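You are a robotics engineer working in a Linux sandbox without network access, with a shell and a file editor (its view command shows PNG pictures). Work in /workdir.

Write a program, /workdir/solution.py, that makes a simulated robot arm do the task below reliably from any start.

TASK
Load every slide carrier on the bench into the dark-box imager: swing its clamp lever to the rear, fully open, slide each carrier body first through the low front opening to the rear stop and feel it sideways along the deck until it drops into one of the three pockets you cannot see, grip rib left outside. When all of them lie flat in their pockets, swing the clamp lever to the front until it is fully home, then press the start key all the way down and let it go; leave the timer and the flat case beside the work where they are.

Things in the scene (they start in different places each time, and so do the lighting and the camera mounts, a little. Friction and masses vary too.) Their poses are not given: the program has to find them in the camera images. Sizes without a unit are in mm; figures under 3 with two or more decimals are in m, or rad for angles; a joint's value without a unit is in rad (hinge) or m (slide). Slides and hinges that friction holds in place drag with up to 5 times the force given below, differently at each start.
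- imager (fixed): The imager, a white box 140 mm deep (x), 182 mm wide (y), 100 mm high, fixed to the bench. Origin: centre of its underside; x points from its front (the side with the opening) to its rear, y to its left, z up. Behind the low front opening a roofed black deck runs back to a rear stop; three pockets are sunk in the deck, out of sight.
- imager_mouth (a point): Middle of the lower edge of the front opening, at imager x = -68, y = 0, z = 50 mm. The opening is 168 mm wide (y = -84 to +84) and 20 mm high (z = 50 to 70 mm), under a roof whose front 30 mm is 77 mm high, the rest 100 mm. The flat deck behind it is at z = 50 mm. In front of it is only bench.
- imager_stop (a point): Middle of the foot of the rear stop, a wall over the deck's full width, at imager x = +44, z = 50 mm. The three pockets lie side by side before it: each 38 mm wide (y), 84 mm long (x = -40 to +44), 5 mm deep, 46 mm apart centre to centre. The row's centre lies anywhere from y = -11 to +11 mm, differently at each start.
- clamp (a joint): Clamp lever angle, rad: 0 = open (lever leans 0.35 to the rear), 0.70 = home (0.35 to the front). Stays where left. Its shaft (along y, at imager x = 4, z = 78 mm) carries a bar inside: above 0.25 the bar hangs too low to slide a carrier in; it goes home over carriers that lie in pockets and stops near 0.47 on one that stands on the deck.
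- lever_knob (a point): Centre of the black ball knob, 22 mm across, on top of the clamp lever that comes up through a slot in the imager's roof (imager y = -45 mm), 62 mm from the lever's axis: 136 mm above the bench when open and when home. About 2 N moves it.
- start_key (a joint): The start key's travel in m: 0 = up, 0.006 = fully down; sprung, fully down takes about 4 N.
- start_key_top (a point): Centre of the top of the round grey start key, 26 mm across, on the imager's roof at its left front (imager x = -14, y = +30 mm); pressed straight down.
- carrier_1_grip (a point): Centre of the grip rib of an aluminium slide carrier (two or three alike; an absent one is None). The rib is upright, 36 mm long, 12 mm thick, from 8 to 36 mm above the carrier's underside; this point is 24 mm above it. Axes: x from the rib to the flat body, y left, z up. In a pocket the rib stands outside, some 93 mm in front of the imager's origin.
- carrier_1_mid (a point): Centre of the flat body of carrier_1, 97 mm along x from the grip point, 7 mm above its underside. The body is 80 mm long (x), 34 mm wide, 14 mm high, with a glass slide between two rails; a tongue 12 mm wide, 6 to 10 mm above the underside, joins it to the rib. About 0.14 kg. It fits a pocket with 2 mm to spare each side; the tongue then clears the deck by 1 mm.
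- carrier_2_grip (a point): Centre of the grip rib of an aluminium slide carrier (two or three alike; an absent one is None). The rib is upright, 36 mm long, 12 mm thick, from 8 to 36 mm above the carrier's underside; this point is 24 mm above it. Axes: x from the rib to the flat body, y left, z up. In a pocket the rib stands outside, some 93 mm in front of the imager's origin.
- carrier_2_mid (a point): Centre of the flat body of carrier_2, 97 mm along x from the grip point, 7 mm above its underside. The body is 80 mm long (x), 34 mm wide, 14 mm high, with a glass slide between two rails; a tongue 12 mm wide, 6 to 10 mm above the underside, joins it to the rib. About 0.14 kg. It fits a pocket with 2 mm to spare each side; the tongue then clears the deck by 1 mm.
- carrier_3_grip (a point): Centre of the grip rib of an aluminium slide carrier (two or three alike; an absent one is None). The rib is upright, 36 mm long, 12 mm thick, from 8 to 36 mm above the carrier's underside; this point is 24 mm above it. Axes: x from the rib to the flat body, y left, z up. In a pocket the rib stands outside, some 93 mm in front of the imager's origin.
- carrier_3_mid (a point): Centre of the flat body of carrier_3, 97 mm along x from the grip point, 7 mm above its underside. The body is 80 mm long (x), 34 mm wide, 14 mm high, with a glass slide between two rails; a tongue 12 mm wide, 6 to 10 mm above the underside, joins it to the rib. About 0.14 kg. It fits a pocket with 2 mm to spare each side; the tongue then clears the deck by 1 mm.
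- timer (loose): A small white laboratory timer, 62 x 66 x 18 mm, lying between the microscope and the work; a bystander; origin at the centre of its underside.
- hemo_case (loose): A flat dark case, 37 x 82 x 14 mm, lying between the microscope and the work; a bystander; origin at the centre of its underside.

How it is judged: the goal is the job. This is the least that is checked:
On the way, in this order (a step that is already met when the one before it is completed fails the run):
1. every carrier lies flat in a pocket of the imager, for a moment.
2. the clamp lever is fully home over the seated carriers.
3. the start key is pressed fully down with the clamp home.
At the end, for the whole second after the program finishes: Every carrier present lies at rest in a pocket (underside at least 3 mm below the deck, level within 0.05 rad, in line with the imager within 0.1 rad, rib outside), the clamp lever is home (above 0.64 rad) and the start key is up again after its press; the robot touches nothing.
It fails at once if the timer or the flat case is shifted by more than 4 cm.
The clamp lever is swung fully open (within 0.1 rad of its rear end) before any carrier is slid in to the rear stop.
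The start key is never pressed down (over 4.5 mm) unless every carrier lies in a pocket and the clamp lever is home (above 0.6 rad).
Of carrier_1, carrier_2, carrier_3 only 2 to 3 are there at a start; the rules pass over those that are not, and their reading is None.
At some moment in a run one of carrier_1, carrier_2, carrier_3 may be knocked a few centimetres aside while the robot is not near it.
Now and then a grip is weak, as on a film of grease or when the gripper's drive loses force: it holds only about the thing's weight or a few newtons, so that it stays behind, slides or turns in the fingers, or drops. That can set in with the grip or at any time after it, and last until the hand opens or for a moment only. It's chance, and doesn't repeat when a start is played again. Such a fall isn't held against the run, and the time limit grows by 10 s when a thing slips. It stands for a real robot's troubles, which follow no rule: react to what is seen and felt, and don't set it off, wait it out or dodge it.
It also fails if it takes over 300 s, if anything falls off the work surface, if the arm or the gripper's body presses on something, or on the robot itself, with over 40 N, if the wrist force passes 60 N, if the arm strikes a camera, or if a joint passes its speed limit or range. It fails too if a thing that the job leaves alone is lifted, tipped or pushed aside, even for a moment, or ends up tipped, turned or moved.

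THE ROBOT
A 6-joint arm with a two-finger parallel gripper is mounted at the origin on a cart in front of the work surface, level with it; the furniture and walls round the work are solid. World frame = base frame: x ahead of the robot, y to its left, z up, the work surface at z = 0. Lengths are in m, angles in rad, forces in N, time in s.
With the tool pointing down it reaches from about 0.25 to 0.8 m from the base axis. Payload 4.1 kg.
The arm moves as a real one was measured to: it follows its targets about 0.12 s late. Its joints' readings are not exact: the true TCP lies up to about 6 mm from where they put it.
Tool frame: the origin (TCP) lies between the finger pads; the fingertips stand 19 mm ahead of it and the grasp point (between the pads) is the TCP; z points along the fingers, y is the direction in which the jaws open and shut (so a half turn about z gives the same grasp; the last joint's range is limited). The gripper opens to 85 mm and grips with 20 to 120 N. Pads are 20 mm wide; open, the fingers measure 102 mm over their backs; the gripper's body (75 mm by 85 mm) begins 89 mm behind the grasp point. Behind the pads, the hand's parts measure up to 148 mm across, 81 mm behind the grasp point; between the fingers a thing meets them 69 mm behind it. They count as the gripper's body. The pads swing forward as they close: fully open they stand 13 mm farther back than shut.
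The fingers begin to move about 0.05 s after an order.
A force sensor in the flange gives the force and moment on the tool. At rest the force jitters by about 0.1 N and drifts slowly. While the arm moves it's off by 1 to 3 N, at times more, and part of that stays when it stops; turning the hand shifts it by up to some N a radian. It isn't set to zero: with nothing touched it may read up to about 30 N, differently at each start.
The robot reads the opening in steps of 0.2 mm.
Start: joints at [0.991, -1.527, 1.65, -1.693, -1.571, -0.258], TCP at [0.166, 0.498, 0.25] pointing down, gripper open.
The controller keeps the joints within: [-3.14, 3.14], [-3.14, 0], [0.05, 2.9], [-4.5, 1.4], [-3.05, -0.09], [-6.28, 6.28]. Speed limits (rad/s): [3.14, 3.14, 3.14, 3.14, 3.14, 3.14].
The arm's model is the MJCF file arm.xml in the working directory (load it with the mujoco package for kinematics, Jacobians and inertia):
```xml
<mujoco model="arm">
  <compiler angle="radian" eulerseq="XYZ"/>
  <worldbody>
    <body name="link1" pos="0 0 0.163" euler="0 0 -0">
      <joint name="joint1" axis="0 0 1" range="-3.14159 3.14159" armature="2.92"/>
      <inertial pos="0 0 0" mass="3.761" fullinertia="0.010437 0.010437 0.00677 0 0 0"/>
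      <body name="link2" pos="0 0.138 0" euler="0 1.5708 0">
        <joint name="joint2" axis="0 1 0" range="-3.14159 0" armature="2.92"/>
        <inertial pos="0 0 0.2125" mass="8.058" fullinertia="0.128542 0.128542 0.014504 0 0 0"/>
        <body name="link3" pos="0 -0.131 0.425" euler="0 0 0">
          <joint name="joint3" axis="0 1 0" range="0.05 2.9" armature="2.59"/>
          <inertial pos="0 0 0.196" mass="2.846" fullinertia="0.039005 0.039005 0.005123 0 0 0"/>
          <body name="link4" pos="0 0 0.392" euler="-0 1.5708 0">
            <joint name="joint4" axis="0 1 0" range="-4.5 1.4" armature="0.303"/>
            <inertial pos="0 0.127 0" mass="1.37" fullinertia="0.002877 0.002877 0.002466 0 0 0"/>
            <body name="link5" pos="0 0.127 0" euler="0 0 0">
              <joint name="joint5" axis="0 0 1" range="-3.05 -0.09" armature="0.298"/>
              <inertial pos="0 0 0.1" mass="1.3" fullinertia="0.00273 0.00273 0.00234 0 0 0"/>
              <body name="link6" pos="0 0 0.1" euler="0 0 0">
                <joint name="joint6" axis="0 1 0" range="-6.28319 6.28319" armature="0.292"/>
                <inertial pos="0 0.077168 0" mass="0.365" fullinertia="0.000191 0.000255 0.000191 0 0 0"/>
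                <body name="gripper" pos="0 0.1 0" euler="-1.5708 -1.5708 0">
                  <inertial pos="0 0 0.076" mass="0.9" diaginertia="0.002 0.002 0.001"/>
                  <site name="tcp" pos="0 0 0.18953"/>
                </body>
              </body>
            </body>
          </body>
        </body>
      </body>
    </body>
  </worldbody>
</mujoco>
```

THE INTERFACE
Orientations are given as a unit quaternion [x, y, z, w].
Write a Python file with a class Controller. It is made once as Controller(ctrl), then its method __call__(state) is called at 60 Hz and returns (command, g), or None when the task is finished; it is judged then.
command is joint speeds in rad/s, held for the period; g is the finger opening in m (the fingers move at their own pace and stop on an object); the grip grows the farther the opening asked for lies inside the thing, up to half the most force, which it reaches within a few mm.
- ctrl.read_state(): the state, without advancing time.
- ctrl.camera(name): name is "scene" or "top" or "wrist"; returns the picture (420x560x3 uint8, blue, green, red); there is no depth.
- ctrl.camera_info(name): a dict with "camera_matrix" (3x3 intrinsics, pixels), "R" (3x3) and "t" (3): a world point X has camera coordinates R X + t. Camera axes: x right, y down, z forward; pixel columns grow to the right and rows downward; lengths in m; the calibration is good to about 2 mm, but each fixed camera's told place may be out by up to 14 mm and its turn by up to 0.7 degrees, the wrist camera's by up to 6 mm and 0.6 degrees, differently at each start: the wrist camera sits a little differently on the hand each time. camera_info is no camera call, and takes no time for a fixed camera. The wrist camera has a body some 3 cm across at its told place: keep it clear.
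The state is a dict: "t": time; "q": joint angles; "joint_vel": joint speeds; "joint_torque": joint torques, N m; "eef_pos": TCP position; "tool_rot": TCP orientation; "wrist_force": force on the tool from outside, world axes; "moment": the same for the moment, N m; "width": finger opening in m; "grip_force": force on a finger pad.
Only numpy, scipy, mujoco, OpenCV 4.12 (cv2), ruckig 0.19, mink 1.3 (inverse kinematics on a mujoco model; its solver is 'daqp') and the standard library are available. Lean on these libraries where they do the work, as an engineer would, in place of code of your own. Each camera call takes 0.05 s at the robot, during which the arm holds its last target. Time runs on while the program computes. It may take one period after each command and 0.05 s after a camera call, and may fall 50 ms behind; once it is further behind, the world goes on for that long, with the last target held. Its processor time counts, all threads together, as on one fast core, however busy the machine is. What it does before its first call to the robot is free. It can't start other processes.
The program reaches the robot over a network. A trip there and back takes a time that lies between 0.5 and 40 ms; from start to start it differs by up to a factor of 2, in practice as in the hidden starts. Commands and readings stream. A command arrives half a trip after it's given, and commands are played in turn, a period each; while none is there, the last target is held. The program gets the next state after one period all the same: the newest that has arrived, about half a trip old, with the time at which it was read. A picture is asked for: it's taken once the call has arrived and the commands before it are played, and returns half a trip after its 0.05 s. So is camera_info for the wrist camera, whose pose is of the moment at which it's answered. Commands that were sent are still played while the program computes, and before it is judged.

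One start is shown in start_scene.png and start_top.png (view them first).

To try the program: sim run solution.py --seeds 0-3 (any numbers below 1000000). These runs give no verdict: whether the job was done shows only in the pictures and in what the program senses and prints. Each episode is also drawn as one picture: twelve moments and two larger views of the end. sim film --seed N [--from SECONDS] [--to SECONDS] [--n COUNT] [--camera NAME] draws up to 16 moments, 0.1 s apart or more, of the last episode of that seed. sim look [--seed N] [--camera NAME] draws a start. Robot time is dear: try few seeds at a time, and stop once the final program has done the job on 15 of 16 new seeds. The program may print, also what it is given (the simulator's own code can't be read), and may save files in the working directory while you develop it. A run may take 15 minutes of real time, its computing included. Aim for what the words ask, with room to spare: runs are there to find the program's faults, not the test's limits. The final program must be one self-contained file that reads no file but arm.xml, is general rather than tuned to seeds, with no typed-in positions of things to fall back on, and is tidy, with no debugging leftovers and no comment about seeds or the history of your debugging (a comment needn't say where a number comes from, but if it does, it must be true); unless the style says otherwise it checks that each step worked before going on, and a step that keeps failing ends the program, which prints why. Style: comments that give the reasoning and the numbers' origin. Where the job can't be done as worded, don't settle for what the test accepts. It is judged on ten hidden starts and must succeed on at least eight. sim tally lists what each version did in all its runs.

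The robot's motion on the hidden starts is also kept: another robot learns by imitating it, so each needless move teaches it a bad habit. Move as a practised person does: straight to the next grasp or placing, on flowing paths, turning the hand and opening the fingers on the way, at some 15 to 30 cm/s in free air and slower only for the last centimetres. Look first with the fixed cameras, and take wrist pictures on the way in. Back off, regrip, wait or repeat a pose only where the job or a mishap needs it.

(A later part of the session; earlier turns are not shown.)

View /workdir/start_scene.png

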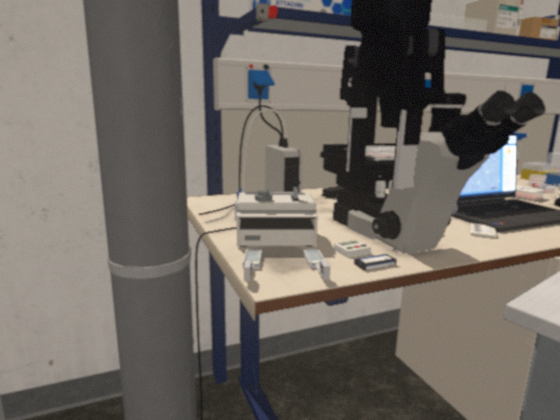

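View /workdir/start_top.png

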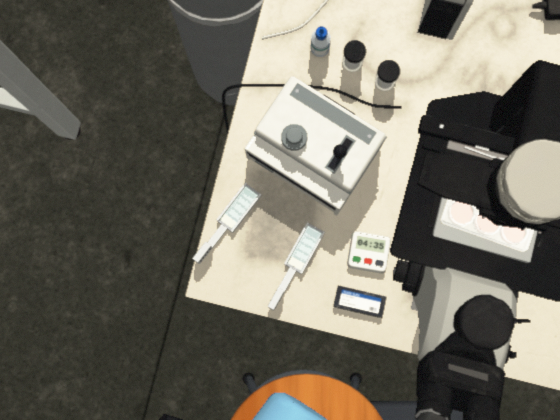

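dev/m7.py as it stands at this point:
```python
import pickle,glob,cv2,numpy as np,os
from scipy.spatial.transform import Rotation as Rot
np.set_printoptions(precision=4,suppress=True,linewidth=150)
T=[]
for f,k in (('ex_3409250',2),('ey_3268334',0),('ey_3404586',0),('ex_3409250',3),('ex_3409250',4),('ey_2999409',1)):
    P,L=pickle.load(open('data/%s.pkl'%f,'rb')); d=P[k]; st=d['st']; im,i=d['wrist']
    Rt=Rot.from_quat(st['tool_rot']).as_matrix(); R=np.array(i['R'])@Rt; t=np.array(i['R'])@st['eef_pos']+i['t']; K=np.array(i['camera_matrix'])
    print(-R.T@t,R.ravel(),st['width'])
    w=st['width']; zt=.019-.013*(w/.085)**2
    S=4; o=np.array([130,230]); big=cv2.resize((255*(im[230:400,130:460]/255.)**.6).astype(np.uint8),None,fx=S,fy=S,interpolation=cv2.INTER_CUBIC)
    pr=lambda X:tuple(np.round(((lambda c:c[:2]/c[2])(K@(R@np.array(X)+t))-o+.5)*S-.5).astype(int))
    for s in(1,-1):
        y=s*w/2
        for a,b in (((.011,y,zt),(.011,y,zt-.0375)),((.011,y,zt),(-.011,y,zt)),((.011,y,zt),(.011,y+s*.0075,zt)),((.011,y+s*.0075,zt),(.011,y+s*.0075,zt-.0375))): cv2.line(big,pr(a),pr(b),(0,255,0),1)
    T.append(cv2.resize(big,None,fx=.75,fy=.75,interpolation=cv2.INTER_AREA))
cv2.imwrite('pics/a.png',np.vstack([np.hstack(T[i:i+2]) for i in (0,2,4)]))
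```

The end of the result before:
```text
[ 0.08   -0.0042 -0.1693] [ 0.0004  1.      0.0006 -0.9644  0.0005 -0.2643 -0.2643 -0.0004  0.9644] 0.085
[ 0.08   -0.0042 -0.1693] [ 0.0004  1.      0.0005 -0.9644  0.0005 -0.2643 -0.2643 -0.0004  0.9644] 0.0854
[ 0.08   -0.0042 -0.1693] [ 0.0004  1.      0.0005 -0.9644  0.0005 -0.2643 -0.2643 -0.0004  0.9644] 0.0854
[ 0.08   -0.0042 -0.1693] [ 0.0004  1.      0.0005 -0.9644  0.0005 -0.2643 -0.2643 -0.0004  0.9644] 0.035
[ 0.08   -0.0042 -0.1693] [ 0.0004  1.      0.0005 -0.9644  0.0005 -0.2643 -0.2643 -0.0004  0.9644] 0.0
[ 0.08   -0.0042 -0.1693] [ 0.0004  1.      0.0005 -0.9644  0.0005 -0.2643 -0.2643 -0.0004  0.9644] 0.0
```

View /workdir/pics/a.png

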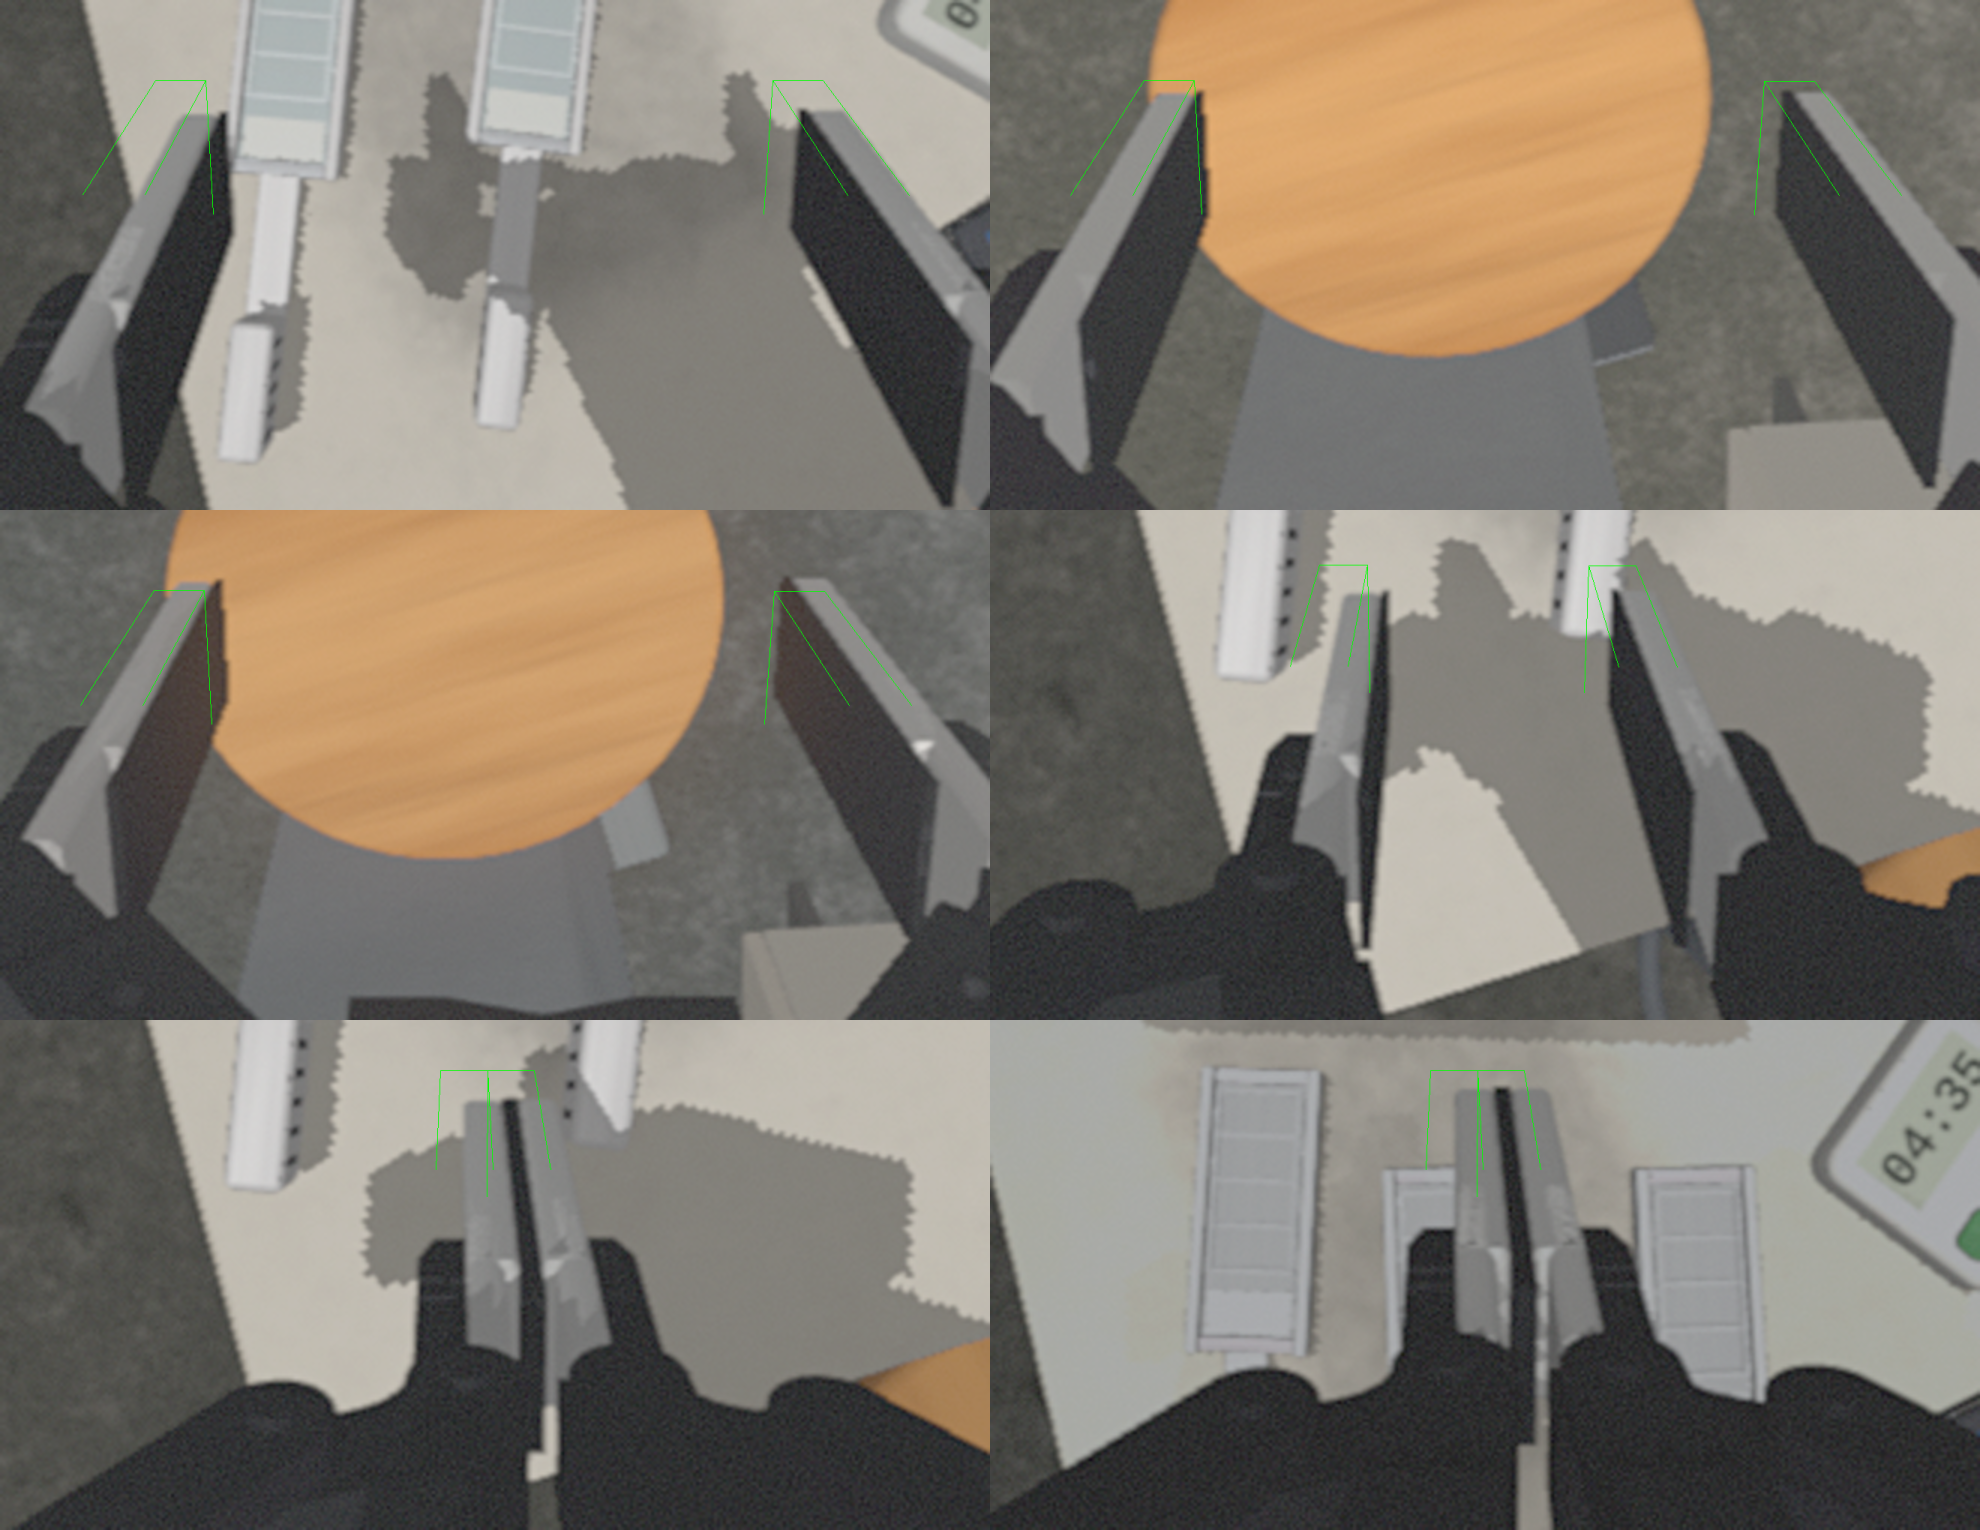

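```bash
cd /workdir; cat > dev/vis.py <<'E'
import cv2, numpy as np
from scipy.spatial.transform import Rotation
cv2.setNumThreads(1)
def transform(pos, rot):
    T=np.eye(4); T[:3,:3]=rot; T[:3,3]=pos; return T
def planar(x,y,z,yaw): return transform([x,y,z],Rotation.from_euler('z',yaw).as_matrix())
def apply(T,P): return np.asarray(P)@T[:3,:3].T+T[:3,3]
def nudge(T,d): return T@transform(d[:3],Rotation.from_rotvec(d[3:]).as_matrix())
def heading(T): return np.arctan2(T[1,0],T[0,0])
inv=np.linalg.inv
class View:
    def __init__(self,image,K,cam):
        self.K,self.cam=np.asarray(K),cam
        smooth=cv2.GaussianBlur(image.astype(np.float32),(0,0),0.8)
        b,g,r=cv2.split(cv2.log(smooth+8))
        self.grey=(b+g+r)/3
        self.blue=b-(g+r)/2
    def pixels(self,T,P):
        c=apply(self.cam@T,P)@self.K.T
        return c[...,:2]/c[...,2:]
def sample(img,uv):
    return cv2.remap(img,uv.astype(np.float32),None,cv2.INTER_LINEAR,borderMode=cv2.BORDER_CONSTANT,borderValue=np.nan)
def line(a,b,rise,step=0.004):
    a,b=np.array(a,float),np.array(b,float); L=np.linalg.norm(b-a); n=max(3,int(L/step))
    s=(np.arange(n)[:,None]+.5)/n
    return np.stack(np.broadcast_arrays(a+s*(b-a),(b-a)/L,np.array(rise,float)),1)
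def profiles(view,img,T,E,reach):
    uv=view.pixels(T,E[:,0]); along=view.pixels(T,E[:,0]+1e-3*E[:,1])-uv; rise=view.pixels(T,E[:,0]+1e-3*E[:,2])-uv
    along/=np.linalg.norm(along,axis=1,keepdims=True)
    n=along[:,::-1]*[1,-1]; n*=np.sign((n*rise).sum(1))[:,None]
    s=np.arange(-reach-1,reach+1.01,.5)
    pts=uv[:,None]+s[:,None]*n[:,None]
    v=sum(sample(img,pts+k*along[:,None]) for k in(-1.5,0,1.5))/3
    return uv,n,s[2:-2],np.nan_to_num(v[:,4:]-v[:,:-4])
def fit(view,img,model,T0,sigma,reaches,floor,place=nudge,d0=None):
    sigma=np.array(sigma,float); d=np.zeros(len(sigma)) if d0 is None else np.array(d0,float)
    for reach in reaches:
        T=place(T0,d); E=model(T) if callable(model) else model
        uv,n,s,step=profiles(view,img,T,E,reach)
        k=np.argmax(np.minimum(step,10)*np.exp(-.5*(s/(1.2*reach))**2),1); i=np.arange(len(k)); kk=np.clip(k,1,len(s)-2)
        lo,mid,hi=step[i,kk-1],step[i,kk],step[i,kk+1]
        ok=(mid>floor)&(mid>=lo)&(mid>=hi)
        off=s[kk]+.25*(lo-hi)/np.minimum(lo-2*mid+hi,-1e-9)
        off=np.where(ok,off,0)
        J=np.stack([((view.pixels(place(T0,d+1e-3*e),E[:,0])-uv)*n).sum(1)/1e-3 for e in np.diag(sigma)],1)
        u=d/sigma; du=np.zeros(len(d))
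        for it in range(5):
            r=off-J@du; w=ok/(1+(r/(reach*(.6 if it<2 else .25)))**2)**2
            du=np.linalg.solve(J.T@(w[:,None]*J)+np.eye(len(d)),J.T@(w*off)-u)
        d=d+du*sigma
    res=off-J@du
    return place(T0,d),np.mean(ok&(abs(res)<1)),d,(uv+off[:,None]*n,ok,res,E)
def pads(w,tip=.006,hw=.010,rub=.0012):
    L=[]
    for s in(1,-1):
        y=s*w/2
        L+=[line((hw,y+s*rub,tip-.002),(hw,y+s*rub,tip-.055),(0,s,0),.002),
            line((hw-.001,y,tip),(-hw+.001,y,tip),(0,0,1),.001),
            line((-hw,y,tip-.002),(-hw,y,tip-.035),(-1,0,0),.002)]
    return np.concatenate(L)
def calibrate(view,E,T0):
    # shift search
    uv,n,_,_=profiles(view,view.grey,T0,E,1)
    sh=np.stack(np.meshgrid(np.arange(-22,23,2.),np.arange(-22,23,2.)),-1).reshape(-1,1,2)
    sc=np.nan_to_num(np.clip(sample(view.grey,uv+sh+2.5*n)-sample(view.grey,uv+sh-2.5*n),-.3,.3)).mean(1)
    b=sh[np.argmax(sc),0]; depth=apply(T0,E[:,0])[:,2].mean()
    place=lambda T,d: nudge(np.eye(4),d)@T
    return fit(view,view.grey,E,T0,[.003]*3+[.005]*3,(6,4,2,2),.08,place,[*(b*depth/view.K[0,0]),0,0,0,0])
def hand_eye(d):
    st=d['st']; i=d['wrist'][1]
    return transform(i['t'],i['R'])@transform(st['eef_pos'],Rotation.from_quat(st['tool_rot']).as_matrix())
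E
cat > dev/t1.py <<'E'
import sys;sys.path.insert(0,'dev')
from vis import *
import pickle,glob
np.set_printoptions(precision=2,suppress=True,linewidth=150)
for kw in (dict(),dict(hw=.011),dict(hw=.0105,rub=.0008),dict(hw=.011,rub=.0008),dict(hw=.011,rub=.0016)):
  D=[];T=[];Q=[];RR=[]
  for f in sorted(glob.glob('data/cap_*')):
    d=pickle.load(open(f,'rb')); im,i=d['wrist']; v=View(im,i['camera_matrix'],np.eye(4)); T0=hand_eye(d)
    Tt,q,dd,(uv,ok,res,E)=calibrate(v,pads(.0854,**kw),T0); D.append(dd*1e3);Q.append(q);RR.append(np.median(abs(res[ok])))
    if kw==dict(hw=.011): print(f,round(q,2),dd*1e3)
  print(kw,np.mean(Q),np.mean(RR),np.mean(D,0),np.std(D,0))
E
python dev/t1.py
```

```text
{} 0.7729166666666667 0.16598892723122713 [ 2.17  1.4  -1.32 -0.78 -1.69 -2.14] [1.98 2.39 2.39 1.41 3.26 1.77]
data/cap_2999409.pkl 0.66 [ 4.21  2.28 -5.17 -2.68 -3.17 -4.79]
data/cap_3074765.pkl 0.68 [ 0.71  1.61 -2.79 -2.35 -1.49 -2.47]
data/cap_3228916.pkl 0.66 [ 3.24  5.29  1.78 -1.86  4.26  0.13]
data/cap_3253891.pkl 0.7 [-0.98  3.76  2.19 -1.79 -5.3  -3.71]
data/cap_3268334.pkl 0.68 [ 2.69  1.28 -3.66 -2.69 -3.87 -4.27]
data/cap_3271446.pkl 0.69 [-0.36  2.89 -2.24 -1.98  2.38  0.85]
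data/cap_3366615.pkl 0.65 [ 3.34 -3.13 -0.27  0.64  0.16 -2.17]
data/cap_3404586.pkl 0.67 [ 2.55 -1.04  2.73  0.24 -3.07 -4.13]
data/cap_3409250.pkl 0.57 [ 4.54  4.25 -1.15 -2.85 -4.73 -4.17]
data/cap_3420510.pkl 0.59 [-1.33  3.61 -1.67 -1.46 -4.25 -3.44]
data/cap_3429686.pkl 0.64 [ 4.31  1.5  -2.47  0.97  0.85 -1.61]
data/cap_3463294.pkl 0.69 [ 2.57  5.26  0.55 -2.15  1.99 -0.  ]
{'hw': 0.011} 0.6550546448087432 0.10444074658584156 [ 2.12  2.3  -1.01 -1.5  -1.35 -2.48] [2.   2.39 2.36 1.29 3.05 1.86]
{'hw': 0.0105, 'rub': 0.0008} 0.7035519125683058 0.12446828365159983 [ 2.04  1.2  -1.37 -1.18 -1.05 -1.57] [1.94 2.36 2.41 1.5  3.17 1.96]
{'hw': 0.011, 'rub': 0.0008} 0.6782786885245903 0.10266424326274852 [ 2.05  1.69 -1.24 -1.46 -1.13 -2.17] [2.   2.38 2.41 1.34 3.36 2.04]
{'hw': 0.011, 'rub': 0.0016} 0.6379781420765027 0.11428824008351207 [ 2.19  2.88 -0.71 -1.51 -1.53 -2.73] [2.02 2.39 2.35 1.34 2.87 1.79]
```

```bash
cd /workdir; cat >> dev/vis.py <<'E'
def overlay(im,view,T,E,box,S=4,found=None,gamma=.6):
    x0,y0,x1,y1=box; big=cv2.resize((255*(im[y0:y1,x0:x1]/255.)**gamma).astype(np.uint8),None,fx=S,fy=S,interpolation=cv2.INTER_CUBIC)
    for k,p in enumerate(view.pixels(T,E[:,0])):
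        c=(0,255,0) if found is None or (found[1][k] and abs(found[2][k])<1) else (0,0,255)
        cv2.circle(big,tuple(np.round((p-[x0,y0]+.5)*S-.5).astype(int)),1,c,-1)
    return big
E
cat > dev/t2.py <<'E'
import sys;sys.path.insert(0,'dev')
from vis import *
import pickle,glob
O=[]
for f,k in (('ex_3409250',2),('ex_3409250',0),('ey_3404586',0),('ey_2999409',0)):
    d=pickle.load(open('data/%s.pkl'%f,'rb'))[0][k]; im,i=d['wrist']; v=View(im,i['camera_matrix'],np.eye(4)); T0=hand_eye(d)
    Tt,q,dd,F=calibrate(v,pads(d['st']['width'],hw=.011),T0); print(dd*1e3);O.append(overlay(im,v,Tt,F[3],(130,240,460,400),3,F))
cv2.imwrite('pics/a.png',np.vstack([np.hstack(O[i:i+2]) for i in (0,2)]))
E
python dev/t2.py
```

View /workdir/pics/a.png

```text
[ 4.63833761  4.37643923 -1.56762475 -2.89127043 -5.56580153 -4.60234057]
[ 4.53829421  4.24562867 -1.15103326 -2.85023742 -4.72926343 -4.16555736]
[ 2.55373513 -1.04344042  2.72697534  0.23946805 -3.07004775 -4.13329998]
[ 4.21284546  2.28408015 -5.17382181 -2.68349586 -3.16583772 -4.78748659]
```

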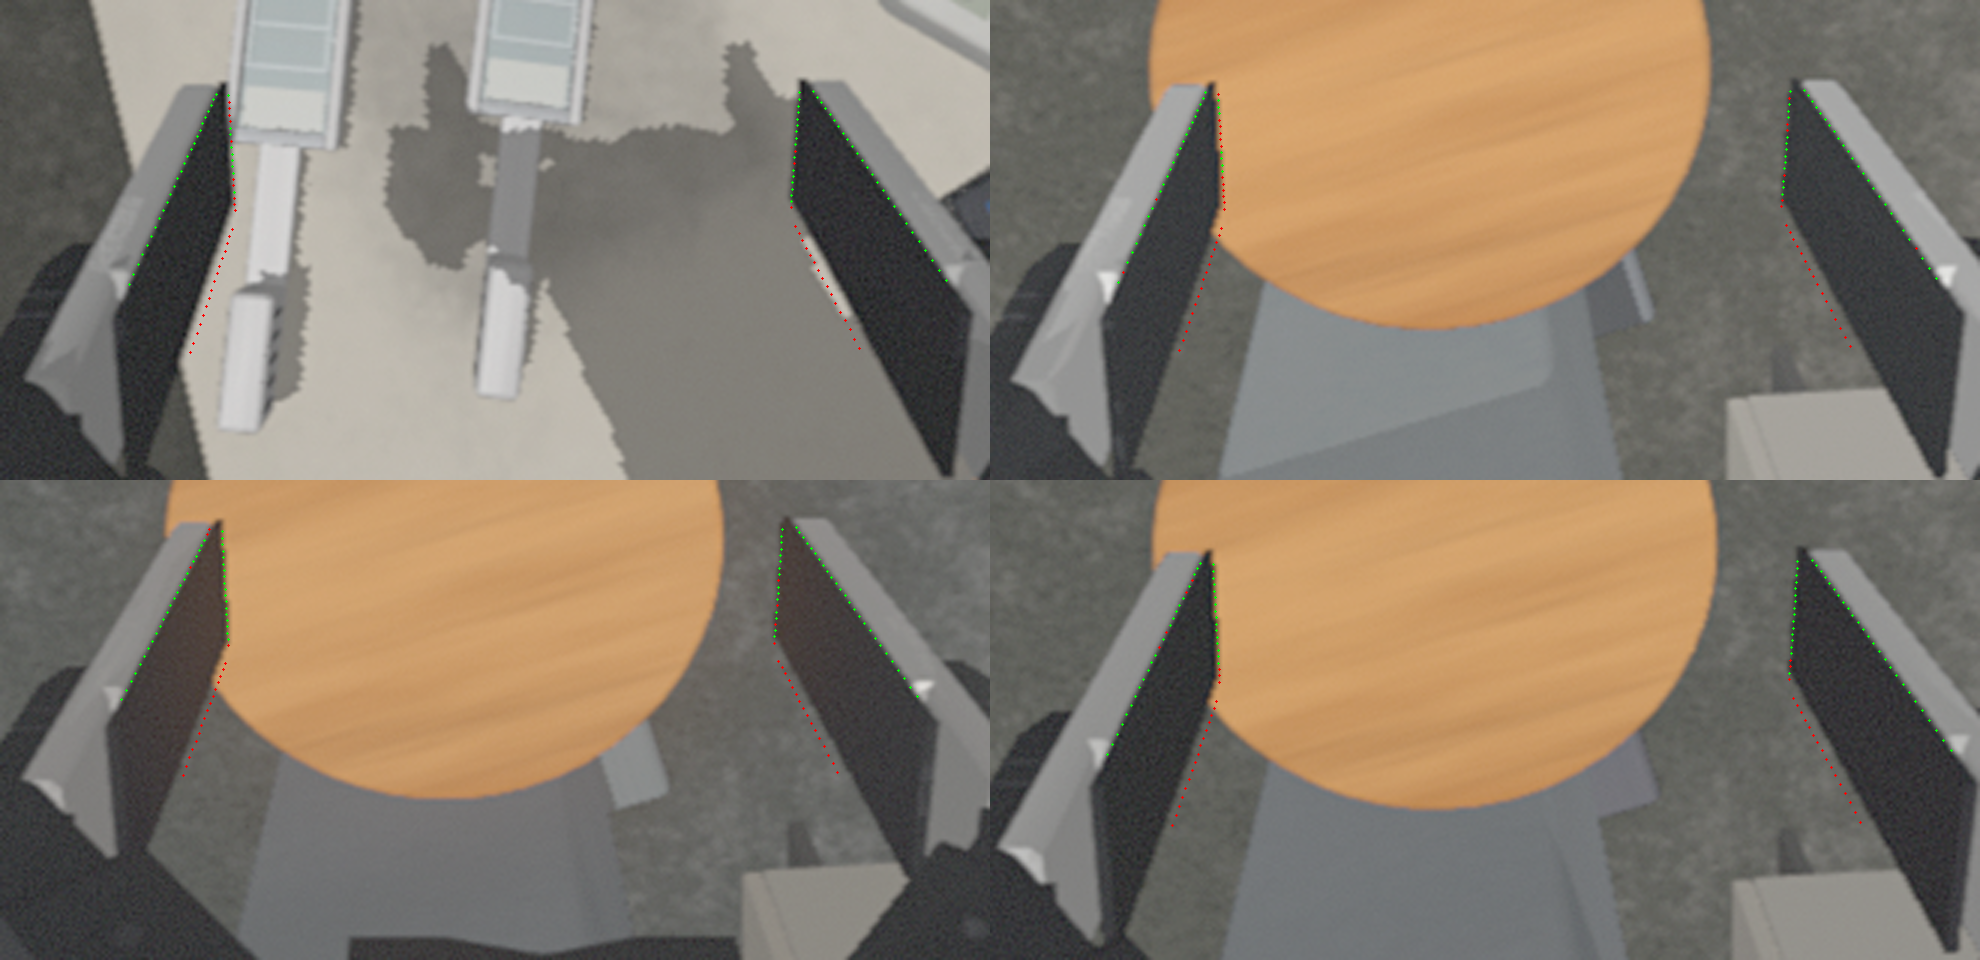

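```bash
cd /workdir; python - <<'E'
s=open('dev/vis.py').read()
s=s.replace("self.grey=(b+g+r)/3","self.grey=smooth.mean(2)+8")
s=s.replace("    return uv,n,s[2:-2],np.nan_to_num(v[:,4:]-v[:,:-4])","    if img is view.grey: v=v/v.mean(1,keepdims=True)\n    return uv,n,s[2:-2],np.nan_to_num(v[:,4:]-v[:,:-4])")
s=s.replace("sample(view.grey,uv+sh+2.5*n)-sample(view.grey,uv+sh-2.5*n)","np.log(sample(view.grey,uv+sh+2.5*n)/sample(view.grey,uv+sh-2.5*n))")
open('dev/vis.py','w').write(s)
E
sed -i 's/^for kw in .*/for kw in [dict(hw=h,rub=r) for h in (.0095,.01,.0105) for r in (.0004,.0008,.0012,.0016)]:/; s/kw==dict(hw=.011)/kw==dict(hw=.01,rub=.0012)/' dev/t1.py; python dev/t1.py
cat > dev/t3.py <<'E'
import sys;sys.path.insert(0,'dev')
from vis import *
import pickle,glob
def tool(st): return transform(st['eef_pos'],Rotation.from_quat(st['tool_rot']).as_matrix())
O=[]
for f in ('ey_3268334','ey_3366615','ey_3463294'):
    P=pickle.load(open('data/%s.pkl'%f,'rb'))[0]; d=P[0]; im,i=d['wrist']; K=i['camera_matrix']
    H=calibrate(View(im,K,np.eye(4)),pads(.0854),hand_eye(d))[0]
    v=View(P[1]['wrist'][0],K,H@inv(tool(P[1]['st'])))
    T=planar(.655,.28,0,-.55); gy,gx=np.meshgrid(np.arange(.13,-.13,-.0004),np.arange(.11,-.13,-.0004))
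    uv=v.pixels(T,np.stack([gx,gy,0*gx+.1],-1)).astype(np.float32)
    O.append(cv2.remap(P[1]['wrist'][0],uv,None,cv2.INTER_CUBIC))
cv2.imwrite('pics/a.png',np.hstack(O))
E
python dev/t3.py
```

View /workdir/pics/a.png

```text
{'hw': 0.0095, 'rub': 0.0004} 0.6652542372881355 0.09134684256755339 [ 1.87 -0.78 -1.11 -0.28  0.05 -0.72] [1.94 2.34 2.4  1.22 3.28 1.88]
{'hw': 0.0095, 'rub': 0.0008} 0.6567796610169492 0.10283643388913204 [ 1.95 -0.19 -0.93 -0.49 -0.28 -1.25] [1.96 2.36 2.37 1.22 3.36 1.92]
{'hw': 0.0095, 'rub': 0.0012} 0.7500000000000001 0.12436601751416786 [ 1.98  0.4  -0.73 -0.9  -0.4  -2.15] [1.96 2.38 2.4  1.15 3.45 1.8 ]
{'hw': 0.0095, 'rub': 0.0016} 0.8877118644067798 0.10661462960995594 [ 2.2   1.   -0.55 -1.   -1.41 -1.86] [2.11 2.39 2.37 1.22 3.01 2.27]
{'hw': 0.01, 'rub': 0.0004} 0.69375 0.11726815917011675 [ 1.88 -0.32 -0.97 -0.53  0.06 -0.63] [1.92 2.34 2.42 1.19 3.39 1.91]
{'hw': 0.01, 'rub': 0.0008} 0.8708333333333332 0.1384319127465832 [ 1.97  0.22 -0.76 -1.32 -0.35 -1.12] [1.98 2.36 2.39 1.11 3.29 1.98]
data/cap_2999409.pkl 0.88 [ 4.09  0.98 -4.9  -1.1  -2.26 -3.96]
data/cap_3074765.pkl 0.86 [ 0.43  0.19 -2.29 -1.7   0.21 -2.63]
data/cap_3228916.pkl 0.87 [ 3.13  3.74  2.2  -0.48  5.17  0.81]
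data/cap_3253891.pkl 0.91 [-1.05  2.38  2.7  -0.04 -4.68 -3.13]
data/cap_3268334.pkl 0.9 [ 2.61  0.01 -3.26 -0.98 -3.11 -3.25]
data/cap_3271446.pkl 0.88 [-0.41  1.57 -1.83 -0.24  2.92  1.82]
data/cap_3366615.pkl 0.88 [ 3.3  -4.47  0.15  2.04  0.71 -0.82]
data/cap_3404586.pkl 0.94 [ 2.32 -2.42  3.26  1.08 -1.71 -4.64]
data/cap_3409250.pkl 0.86 [ 4.52  3.02 -1.53 -1.8  -5.45 -5.81]
data/cap_3420510.pkl 0.92 [-1.45  2.15 -1.18 -1.08 -3.45 -2.72]
data/cap_3429686.pkl 0.9 [ 4.15  0.3  -2.23  2.4   1.8  -1.81]
data/cap_3463294.pkl 0.9 [ 2.45  3.86  0.87 -0.12  2.91  1.21]
{'hw': 0.01, 'rub': 0.0012} 0.8909722222222222 0.10217352649572738 [ 2.01  0.94 -0.67 -0.17 -0.58 -2.08] [2.01 2.36 2.41 1.31 3.22 2.3 ]
{'hw': 0.01, 'rub': 0.0016} 0.7729166666666667 0.1393292220740468 [ 2.12  1.48 -0.5  -0.39 -1.07 -1.94] [1.96 2.36 2.39 1.37 3.06 1.68]
{'hw': 0.0105, 'rub': 0.0004} 0.9064207650273222 0.10392213967064419 [ 1.73  0.14 -0.82 -0.73  0.66 -1.99] [1.93 2.31 2.42 1.3  3.43 2.35]
{'hw': 0.0105, 'rub': 0.0008} 0.8353825136612024 0.13432663521126412 [ 2.01  0.77 -0.72 -0.23 -0.55 -0.96] [1.96 2.34 2.4  1.19 3.28 1.9 ]
{'hw': 0.0105, 'rub': 0.0012} 0.6926229508196723 0.1158552867024198 [ 2.1   1.38 -0.55 -0.58 -0.98 -1.46] [2.02 2.38 2.4  1.32 3.32 1.95]
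{'hw': 0.0105, 'rub': 0.0016} 0.6550546448087432 0.10338116988465247 [ 2.13  1.96 -0.34 -0.89 -1.07 -2.21] [2.03 2.39 2.38 1.17 3.14 2.05]
```

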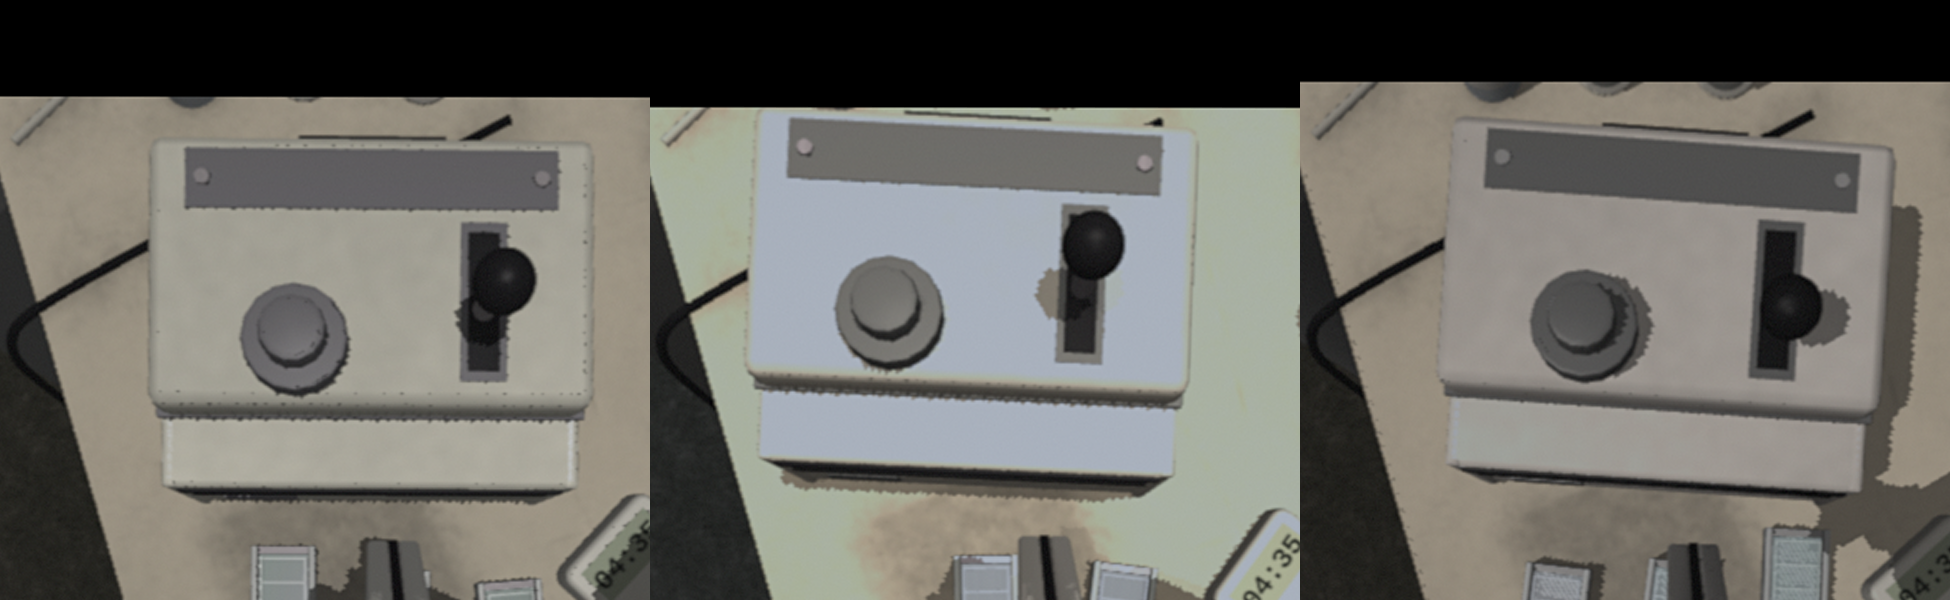

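```bash
cd /workdir; cat >> dev/vis.py <<'E'
def rect(x0,x1,y0,y1,z):
    return [line((x0,y0,z),(x0,y1,z),(-1,0,0)),line((x1,y0,z),(x1,y1,z),(1,0,0)),line((x0,y0,z),(x1,y0,z),(0,-1,0)),line((x0,y1,z),(x1,y1,z),(0,1,0))]
def ring(c,r,n=24):
    a=np.arange(n)*2*np.pi/n; o=np.c_[np.cos(a),np.sin(a),0*a]
    return np.stack([c+r*o,np.c_[-o[:,1],o[:,0],0*a],o],1)
STRIP=(.039,.063,-.075,.075); SLOT=(-.0295,.0335,-.054,-.036)
def imager_parts(): return rect(*STRIP,.1)+rect(*SLOT,.1)+[ring(np.array([-.014,.03,.103]),.021),line((-.070,-.085,.077),(-.070,.085,.077),(1,0,0))]
def rectify(view,img,T,xs,ys,z):
    gx,gy=np.meshgrid(xs,ys,indexing='ij')
    return sample(img,view.pixels(T,np.stack([gx,gy,0*gx+z],-1)))
def grid(a,b,c): return np.arange(a,b+c/2,c)
def paint(xs,ys,rects):
    c=xs[1]-xs[0]; out=np.zeros((len(xs),len(ys)),np.float32)
    cov=lambda g,a,b:np.clip((np.minimum(g+c/2,b)-np.maximum(g-c/2,a))/c,0,1)
    for x0,x1,y0,y1 in rects: out+=np.outer(cov(xs,x0,x1),cov(ys,y0,y1))
    return out
def search(view,img,tmpl,txs,tys,z,centre,radius,yaws,fill):
    c=txs[1]-txs[0]; n=int(radius/c); out=[]
    xs=txs[0]+c*np.arange(-n,len(txs)+n); ys=tys[0]+c*np.arange(-n,len(tys)+n)
    for yaw in yaws:
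        T=planar(*centre,yaw); p=np.nan_to_num(rectify(view,img,T,xs,ys,z),nan=fill)
        m=cv2.matchTemplate(p,tmpl,cv2.TM_CCOEFF_NORMED)
        for _ in range(4):
            _,s,_,(j,i)=cv2.minMaxLoc(m); out.append((s,T@planar((i-n)*c,(j-n)*c,0,0))); cv2.circle(m,(j,i),int(.025/c),-1,-1)
    return sorted(out,key=lambda a:-a[0])
def find_imager(view,centre,radius,yaws,c):
    xs,ys=grid(-.036,.068,c),grid(-.084,.084,c)
    t=-paint(xs,ys,[STRIP,SLOT,SLOT,(-.032,.004,.012,.048)])
    return search(view,view.grey,t,xs,ys,.1,centre,radius,yaws,float(view.grey.mean()))
BOXES=np.array([[(.057,-.017,0),(.137,.017,.014)],[(.018,-.006,.006),(.057,.006,.010)],[(-.018,-.006,.008),(.018,.006,.036)]])
import itertools
CORN=np.array([list(itertools.product(*b.T)) for b in BOXES])
def carrier_edges(view,T):
    uv=view.pixels(T,CORN).astype(np.float32); hulls=[cv2.convexHull(u,returnPoints=False)[:,0] for u in uv]; out=[]
    for k,h in enumerate(hulls):
        for a,b in zip(CORN[k,h],CORN[k,np.roll(h,1)]):
            if abs(a[2]-b[2])>0: continue
            E=line(a,b,(a+b)/2-CORN[k].mean(0),.003); E[:,2]*=-50
            p=view.pixels(T,E[:,0]); keep=np.ones(len(E),bool)
            for m in range(3):
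                if m!=k: keep&=[cv2.pointPolygonTest(uv[m][hulls[m]],tuple(q),True)<-1.5 for q in p]
            out.append(E[keep])
    return np.concatenate(out)
def find_carriers(view,centre,radius,yaws,c=.003):
    xs,ys=grid(-.075,.048,c),grid(-.024,.024,c)
    t=paint(xs,ys,[(-.04,.04,-.017,.017),(-.1,-.04,-.006,.006)])
    lit=view.grey>.3*np.percentile(view.grey,90)
    lo,hi=np.percentile(view.blue[lit],[20,97])
    img=np.where(lit,np.clip(view.blue,lo-.05,hi),lo).astype(np.float32)
    out=[]
    for s,T in search(view,img,t,xs,ys,.010,centre,radius,yaws,float(lo)):
        if all(np.linalg.norm(T[:2,3]-U[:2,3])>.028 for _,U in out): out.append((s,T))
    return [(s,T@planar(-.097,0,0,0)) for s,T in out[:6]]
def tool(st): return transform(st['eef_pos'],Rotation.from_quat(st['tool_rot']).as_matrix())
def fixed(d,n): im,i=d[n]; return View(im,i['camera_matrix'],transform(i['t'],i['R']))
def xyzy(T): return np.r_[T[:3,3]*1e3,heading(T)*1e3,Rotation.from_matrix(T[:3,:3]).as_euler('ZYX')[1:]*1e3]
E
sed -i 's/rub=.0012/rub=.0011/' dev/vis.py
cat > dev/t4.py <<'E'
import sys;sys.path.insert(0,'dev')
from vis import *
import pickle,glob,time
np.set_printoptions(precision=1,suppress=True,linewidth=170)
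parts=imager_parts(); E=np.concatenate(parts); gid=np.concatenate([[k]*len(p) for k,p in enumerate(parts)])
for f in sorted(glob.glob('data/cap_*')):
    d=pickle.load(open(f,'rb')); v=fixed(d,'top'); t=time.time()
    c=find_imager(v,(.55,.3,0),.3,grid(-1.6,1.6,.08),.005); s,T=c[0]; s2=next(a for a,U in c if np.linalg.norm(U[:2,3]-T[:2,3])>.04)
    T,q,_,F=fit(v,v.grey,E,T,[.01,.01,.01,1e-4,1e-4,.05],(4,2,2),.04); t1=time.time()
    print(f,round(s,2),round(s2,2),round(q,2),xyzy(T),round(t1-t,2))
    cs=find_carriers(v,apply(T,[-.17,0,0]),.17,heading(T)+grid(-.6,.6,.075))
    for s,C in cs[:5]:
        C,q,_,F=fit(v,v.blue,lambda U:carrier_edges(v,U),C,[.005,.005,1e-4,1e-4,1e-4,.05],(3,2),.015)
        print('    ',round(s,2),round(q,2),xyzy(inv(T)@C)[:4],end='')
    print(round(time.time()-t1,2))
    g=glob.glob(f.replace('cap','ey'))
    if g:
        P=pickle.load(open(g[0],'rb'))[0]; im,i=d['wrist']; K=i['camera_matrix']
        H=calibrate(View(im,K,np.eye(4)),pads(.0854),hand_eye(d))[0]
        v=View(P[1]['wrist'][0],K,H@inv(tool(P[1]['st'])))
        s,U=find_imager(v,T[:3,3]*[1,1,0],.04,[heading(T)],.002)[0]
        U,q,_,F=fit(v,v.grey,E,U,[.01,.01,.005,.005,.005,.03],(6,3,2),.04)
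        print('  W',round(s,2),round(q,2),xyzy(U),np.array([np.median(F[2][(gid==k)&F[1]]) for k in range(len(parts))]))
        v=View(P[3]['wrist'][0],K,H@inv(tool(P[3]['st'])))
        for s,C in find_carriers(v,apply(U,[-.15,0,0]),.12,heading(T)+grid(-.6,.6,.075))[:4]:
            C,q,_,F=fit(v,v.blue,lambda U:carrier_edges(v,U),C,[.005,.005,.005,1e-4,1e-4,.05],(5,3,2),.015)
            print('  w ',round(s,2),round(q,2),xyzy(inv(U)@C)[:4],round(C[2,3]*1e3,1),end='')
        print()
E
python dev/t4.py 2>&1 | grep -v Warn
```

```text
data/cap_2999409.pkl 0.86 0.53 0.79 [ 649.3  265.4    2.1 -568.4   -0.    -0. ] 0.3
     0.9 0.93 [-258.2  -16.7   -0.    62.9]     0.85 0.82 [-231.2   45.8   -0.    -9.9]     0.7 0.88 [-257.5  -87.    -0.    51.5]     0.54 0.12 [-222.5  -70.9    0.  -142.5]     0.53 0.18 [-122.9  112.3   -0.   240.8]0.25
  W 0.85 0.68 [ 646.7  273.5   -0.5 -580.6   -2.1    0.9] [ 0.3  0.2 -0.1 -0.2  0.2  0.8  1.   0.3  0.9  0. ]
  w  0.94 0.79 [-258.7  -18.6   -2.6   65.5] -3.6  w  0.87 0.79 [-231.3   45.1   -5.4   -7.5] -6.3  w  0.85 0.76 [-256.   -91.6   -8.4   51.8] -9.5  w  0.59 0.21 [-168.8   84.6    2.3  318.6] 1.6
data/cap_3074765.pkl 0.91 0.54 0.84 [ 648.8  261.5    0.3 -596.3    0.     0. ] 0.26
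     0.96 0.91 [-238.1  -11.9   -0.     9.3]     0.96 0.89 [-233.3   49.4   -0.    23.8]     0.93 0.88 [-254.7  -74.     0.   -57.9]     0.53 0.11 [-114.2  -85.6   -0.   139.7]     0.5 0.05 [-74.3 -89.9   0.  228.2]0.22
data/cap_3228916.pkl 0.88 0.61 0.89 [ 623.   272.5   -4.7 -613.6    0.    -0. ] 0.32
     0.95 0.82 [-233.   -22.5    0.    51.8]     0.92 0.9 [-221.8   49.    -0.     9.5]     0.92 0.8 [-233.5  -79.6   -0.     2.5]     0.51 0.23 [-378.     9.3   -0.   322.7]     0.5 0.14 [-302.7 -169.6   -0.   441.9]0.21
data/cap_3253891.pkl 0.87 0.54 0.75 [ 659.7  270.9   -5.4 -607.4    0.    -0. ] 0.19
     0.98 0.82 [-236.3  -19.2   -0.    72.8]     0.97 0.87 [-242.2   56.3   -0.   -24.3]     0.96 0.82 [-253.9  -84.2    0.    79.7]     0.56 0.18 [-131.2  108.5   -0.   254.8]     0.49 0.08 [-268.4 -135.7    0.  -619.7]0.19
data/cap_3268334.pkl 0.88 0.52 0.8 [ 638.6  255.9    2.  -546.3    0.    -0. ] 0.26
     0.96 0.91 [-229.6   44.4    0.     5. ]     0.93 0.74 [-241.8  -10.9    0.   -35. ]     0.93 0.95 [-247.9  -86.    -0.    84.1]     0.51 0.28 [-368.7   38.7    0.   299.3]     0.44 0.04 [-148.4   74.5   -0.   517.7]0.19
  W 0.84 0.71 [ 634.9  271.1   -0.3 -558.    -1.2    0.2] [ 0.2  0.1 -0.  -0.3  0.2  1.   1.   0.2  0.9 -0. ]
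  w  0.93 0.64 [-229.3   42.3   -0.5    7.8] -1.1  w  0.89 0.74 [-246.7  -90.1   -6.6   83.7] -7.2  w  0.88 0.77 [-242.   -13.5   -3.5  -32.7] -4.0  w  0.41 0.07 [-312.1 -124.2    0.5  431.6] -0.1
data/cap_3271446.pkl 0.85 0.49 0.77 [ 643.8  277.4    3.5 -529.6   -0.    -0. ] 0.26
     0.91 0.9 [-251.   -20.5   -0.    25.3]     0.86 0.92 [-249.2  -76.9   -0.   -10.5]     0.85 0.77 [-254.4   52.5   -0.   -38.1]     0.65 0.24 [-107.8  120.2    0.    46.3]     0.45 0.23 [-369.8   27.6    0.   271.3]0.23
data/cap_3366615.pkl 0.85 0.48 0.8 [ 654.8  279.    -6.9 -594.3    0.    -0. ] 0.21
     0.98 0.86 [-241.3  -16.5    0.    65. ]     0.86 0.85 [-243.4  -71.3   -0.   -73.7]     0.56 0.23 [-116.1  113.1    0.   130.9]     0.55 0.21 [-114.8  -76.4   -0.    62.3]     0.52 0.26 [-377.2    5.6   -0.   315.4]0.17
  W 0.87 0.69 [ 653.5  284.1   -0.3 -595.5   -1.4    1.6] [ 0.1  0.1 -0.2 -0.1  0.2  0.5  0.9  0.3  0.5  0. ]
  w  0.96 0.82 [-242.7  -18.9   -0.9   65.9] -1.6  w  0.9 0.66 [-241.6  -76.1   -9.1  -74.2] -9.9  w  0.53 0.13 [-288.5   35.6   -0.4  283. ] -1.0  w  0.53 0.16 [-173.8   73.2   -0.4  293.6] -0.9
data/cap_3404586.pkl 0.89 0.47 0.78 [ 649.2  276.5  -12.2 -620.3    0.    -0. ] 0.19
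     0.98 0.91 [-242.1  -12.     0.    -1.6]     0.85 0.86 [-219.6  -76.6   -0.    21.6]     0.8 0.72 [-225.4   51.6   -0.   -24. ]     0.53 0.33 [-387.8   -1.3    0.   349.4]     0.52 0.22 [-125.1   95.4   -0.   334.2]0.19
  W 0.86 0.75 [ 656.9  277.5   -0.8 -613.    -1.3    0.8] [ 0.1  0.1 -0.  -0.1  0.2  0.6  0.7  0.4  0.5 -0. ]
  w  0.93 0.82 [-241.1  -13.1   -0.1   -2.3] -1.2  w  0.87 0.77 [-217.9  -80.1   -9.6   18.7] -10.8  w  0.82 0.75 [-222.2   52.5   -8.5  -22.4] -9.5  w  0.6 0.06 [-180.    84.4   -0.9  221.7] -1.9
data/cap_3409250.pkl 0.88 0.45 0.86 [ 658.4  266.5    2.6 -626.8    0.     0. ] 0.23
     0.95 0.83 [-224.8  -13.9    0.   -60.8]     0.94 0.92 [-236.6   55.1   -0.   -16.2]     0.67 0.34 [-265.8   59.    -0.   -47.1]     0.56 0.16 [-120.3  -77.6   -0.    60.2]     0.51 0.1 [-252.5 -131.8   -0.  -599.1]0.2
data/cap_3420510.pkl 0.89 0.57 0.83 [ 639.8  301.6   -7.9 -507.7    0.    -0. ] 0.28
     0.94 0.86 [-246.3   -8.7   -0.   -33.8]     0.94 0.77 [-237.6   44.7   -0.    -2.9]     0.54 0.18 [-75.4 -90.3   0.  223. ]     0.51 0.16 [-112.4  -84.2    0.   129.6]     0.48 0.17 [ -74.5  100.4    0.  -226.7]0.22
data/cap_3429686.pkl 0.77 0.54 0.8 [ 672.7  272.8   -1.4 -532.5   -0.    -0. ] 0.21
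     0.95 0.83 [-258.7  -17.3   -0.    55.4]     0.93 0.93 [-246.3  -69.9   -0.   -74.1]     0.91 0.88 [-257.9   43.5   -0.    47.8]     0.55 0.13 [-261.1 -130.4    0.  -590.9]     0.53 0.14 [-112.4  -86.     0.   134.9]0.13
data/cap_3463294.pkl 0.86 0.44 0.83 [ 653.4  271.3    5.7 -612.6    0.    -0. ] 0.13
     0.96 0.84 [-241.5   -8.     0.   -56.9]     0.93 0.88 [-221.8  -80.1    0.    24.1]     0.9 0.9 [-247.8   55.4   -0.   -51.2]     0.67 0.2 [-250.7 -143.2   -0.  -618.5]     0.5 0.27 [-374.5   13.2   -0.   355.3]0.11
  W 0.85 0.76 [ 639.4  272.    -0.  -617.9    0.5    1.6] [-0.  -0.  -0.1 -0.6  0.1  0.6  0.6  0.1  1.  -0. ]
  w  0.95 0.82 [-241.3   -9.6    1.9  -61.1] 2.0  w  0.94 0.83 [-247.6   54.4   -5.3  -53.7] -5.1  w  0.91 0.76 [-219.8  -83.3   -6.3   22.7] -6.4  w  0.48 0.09 [-183.5  -98.3    1.5  254.2] 1.5
```

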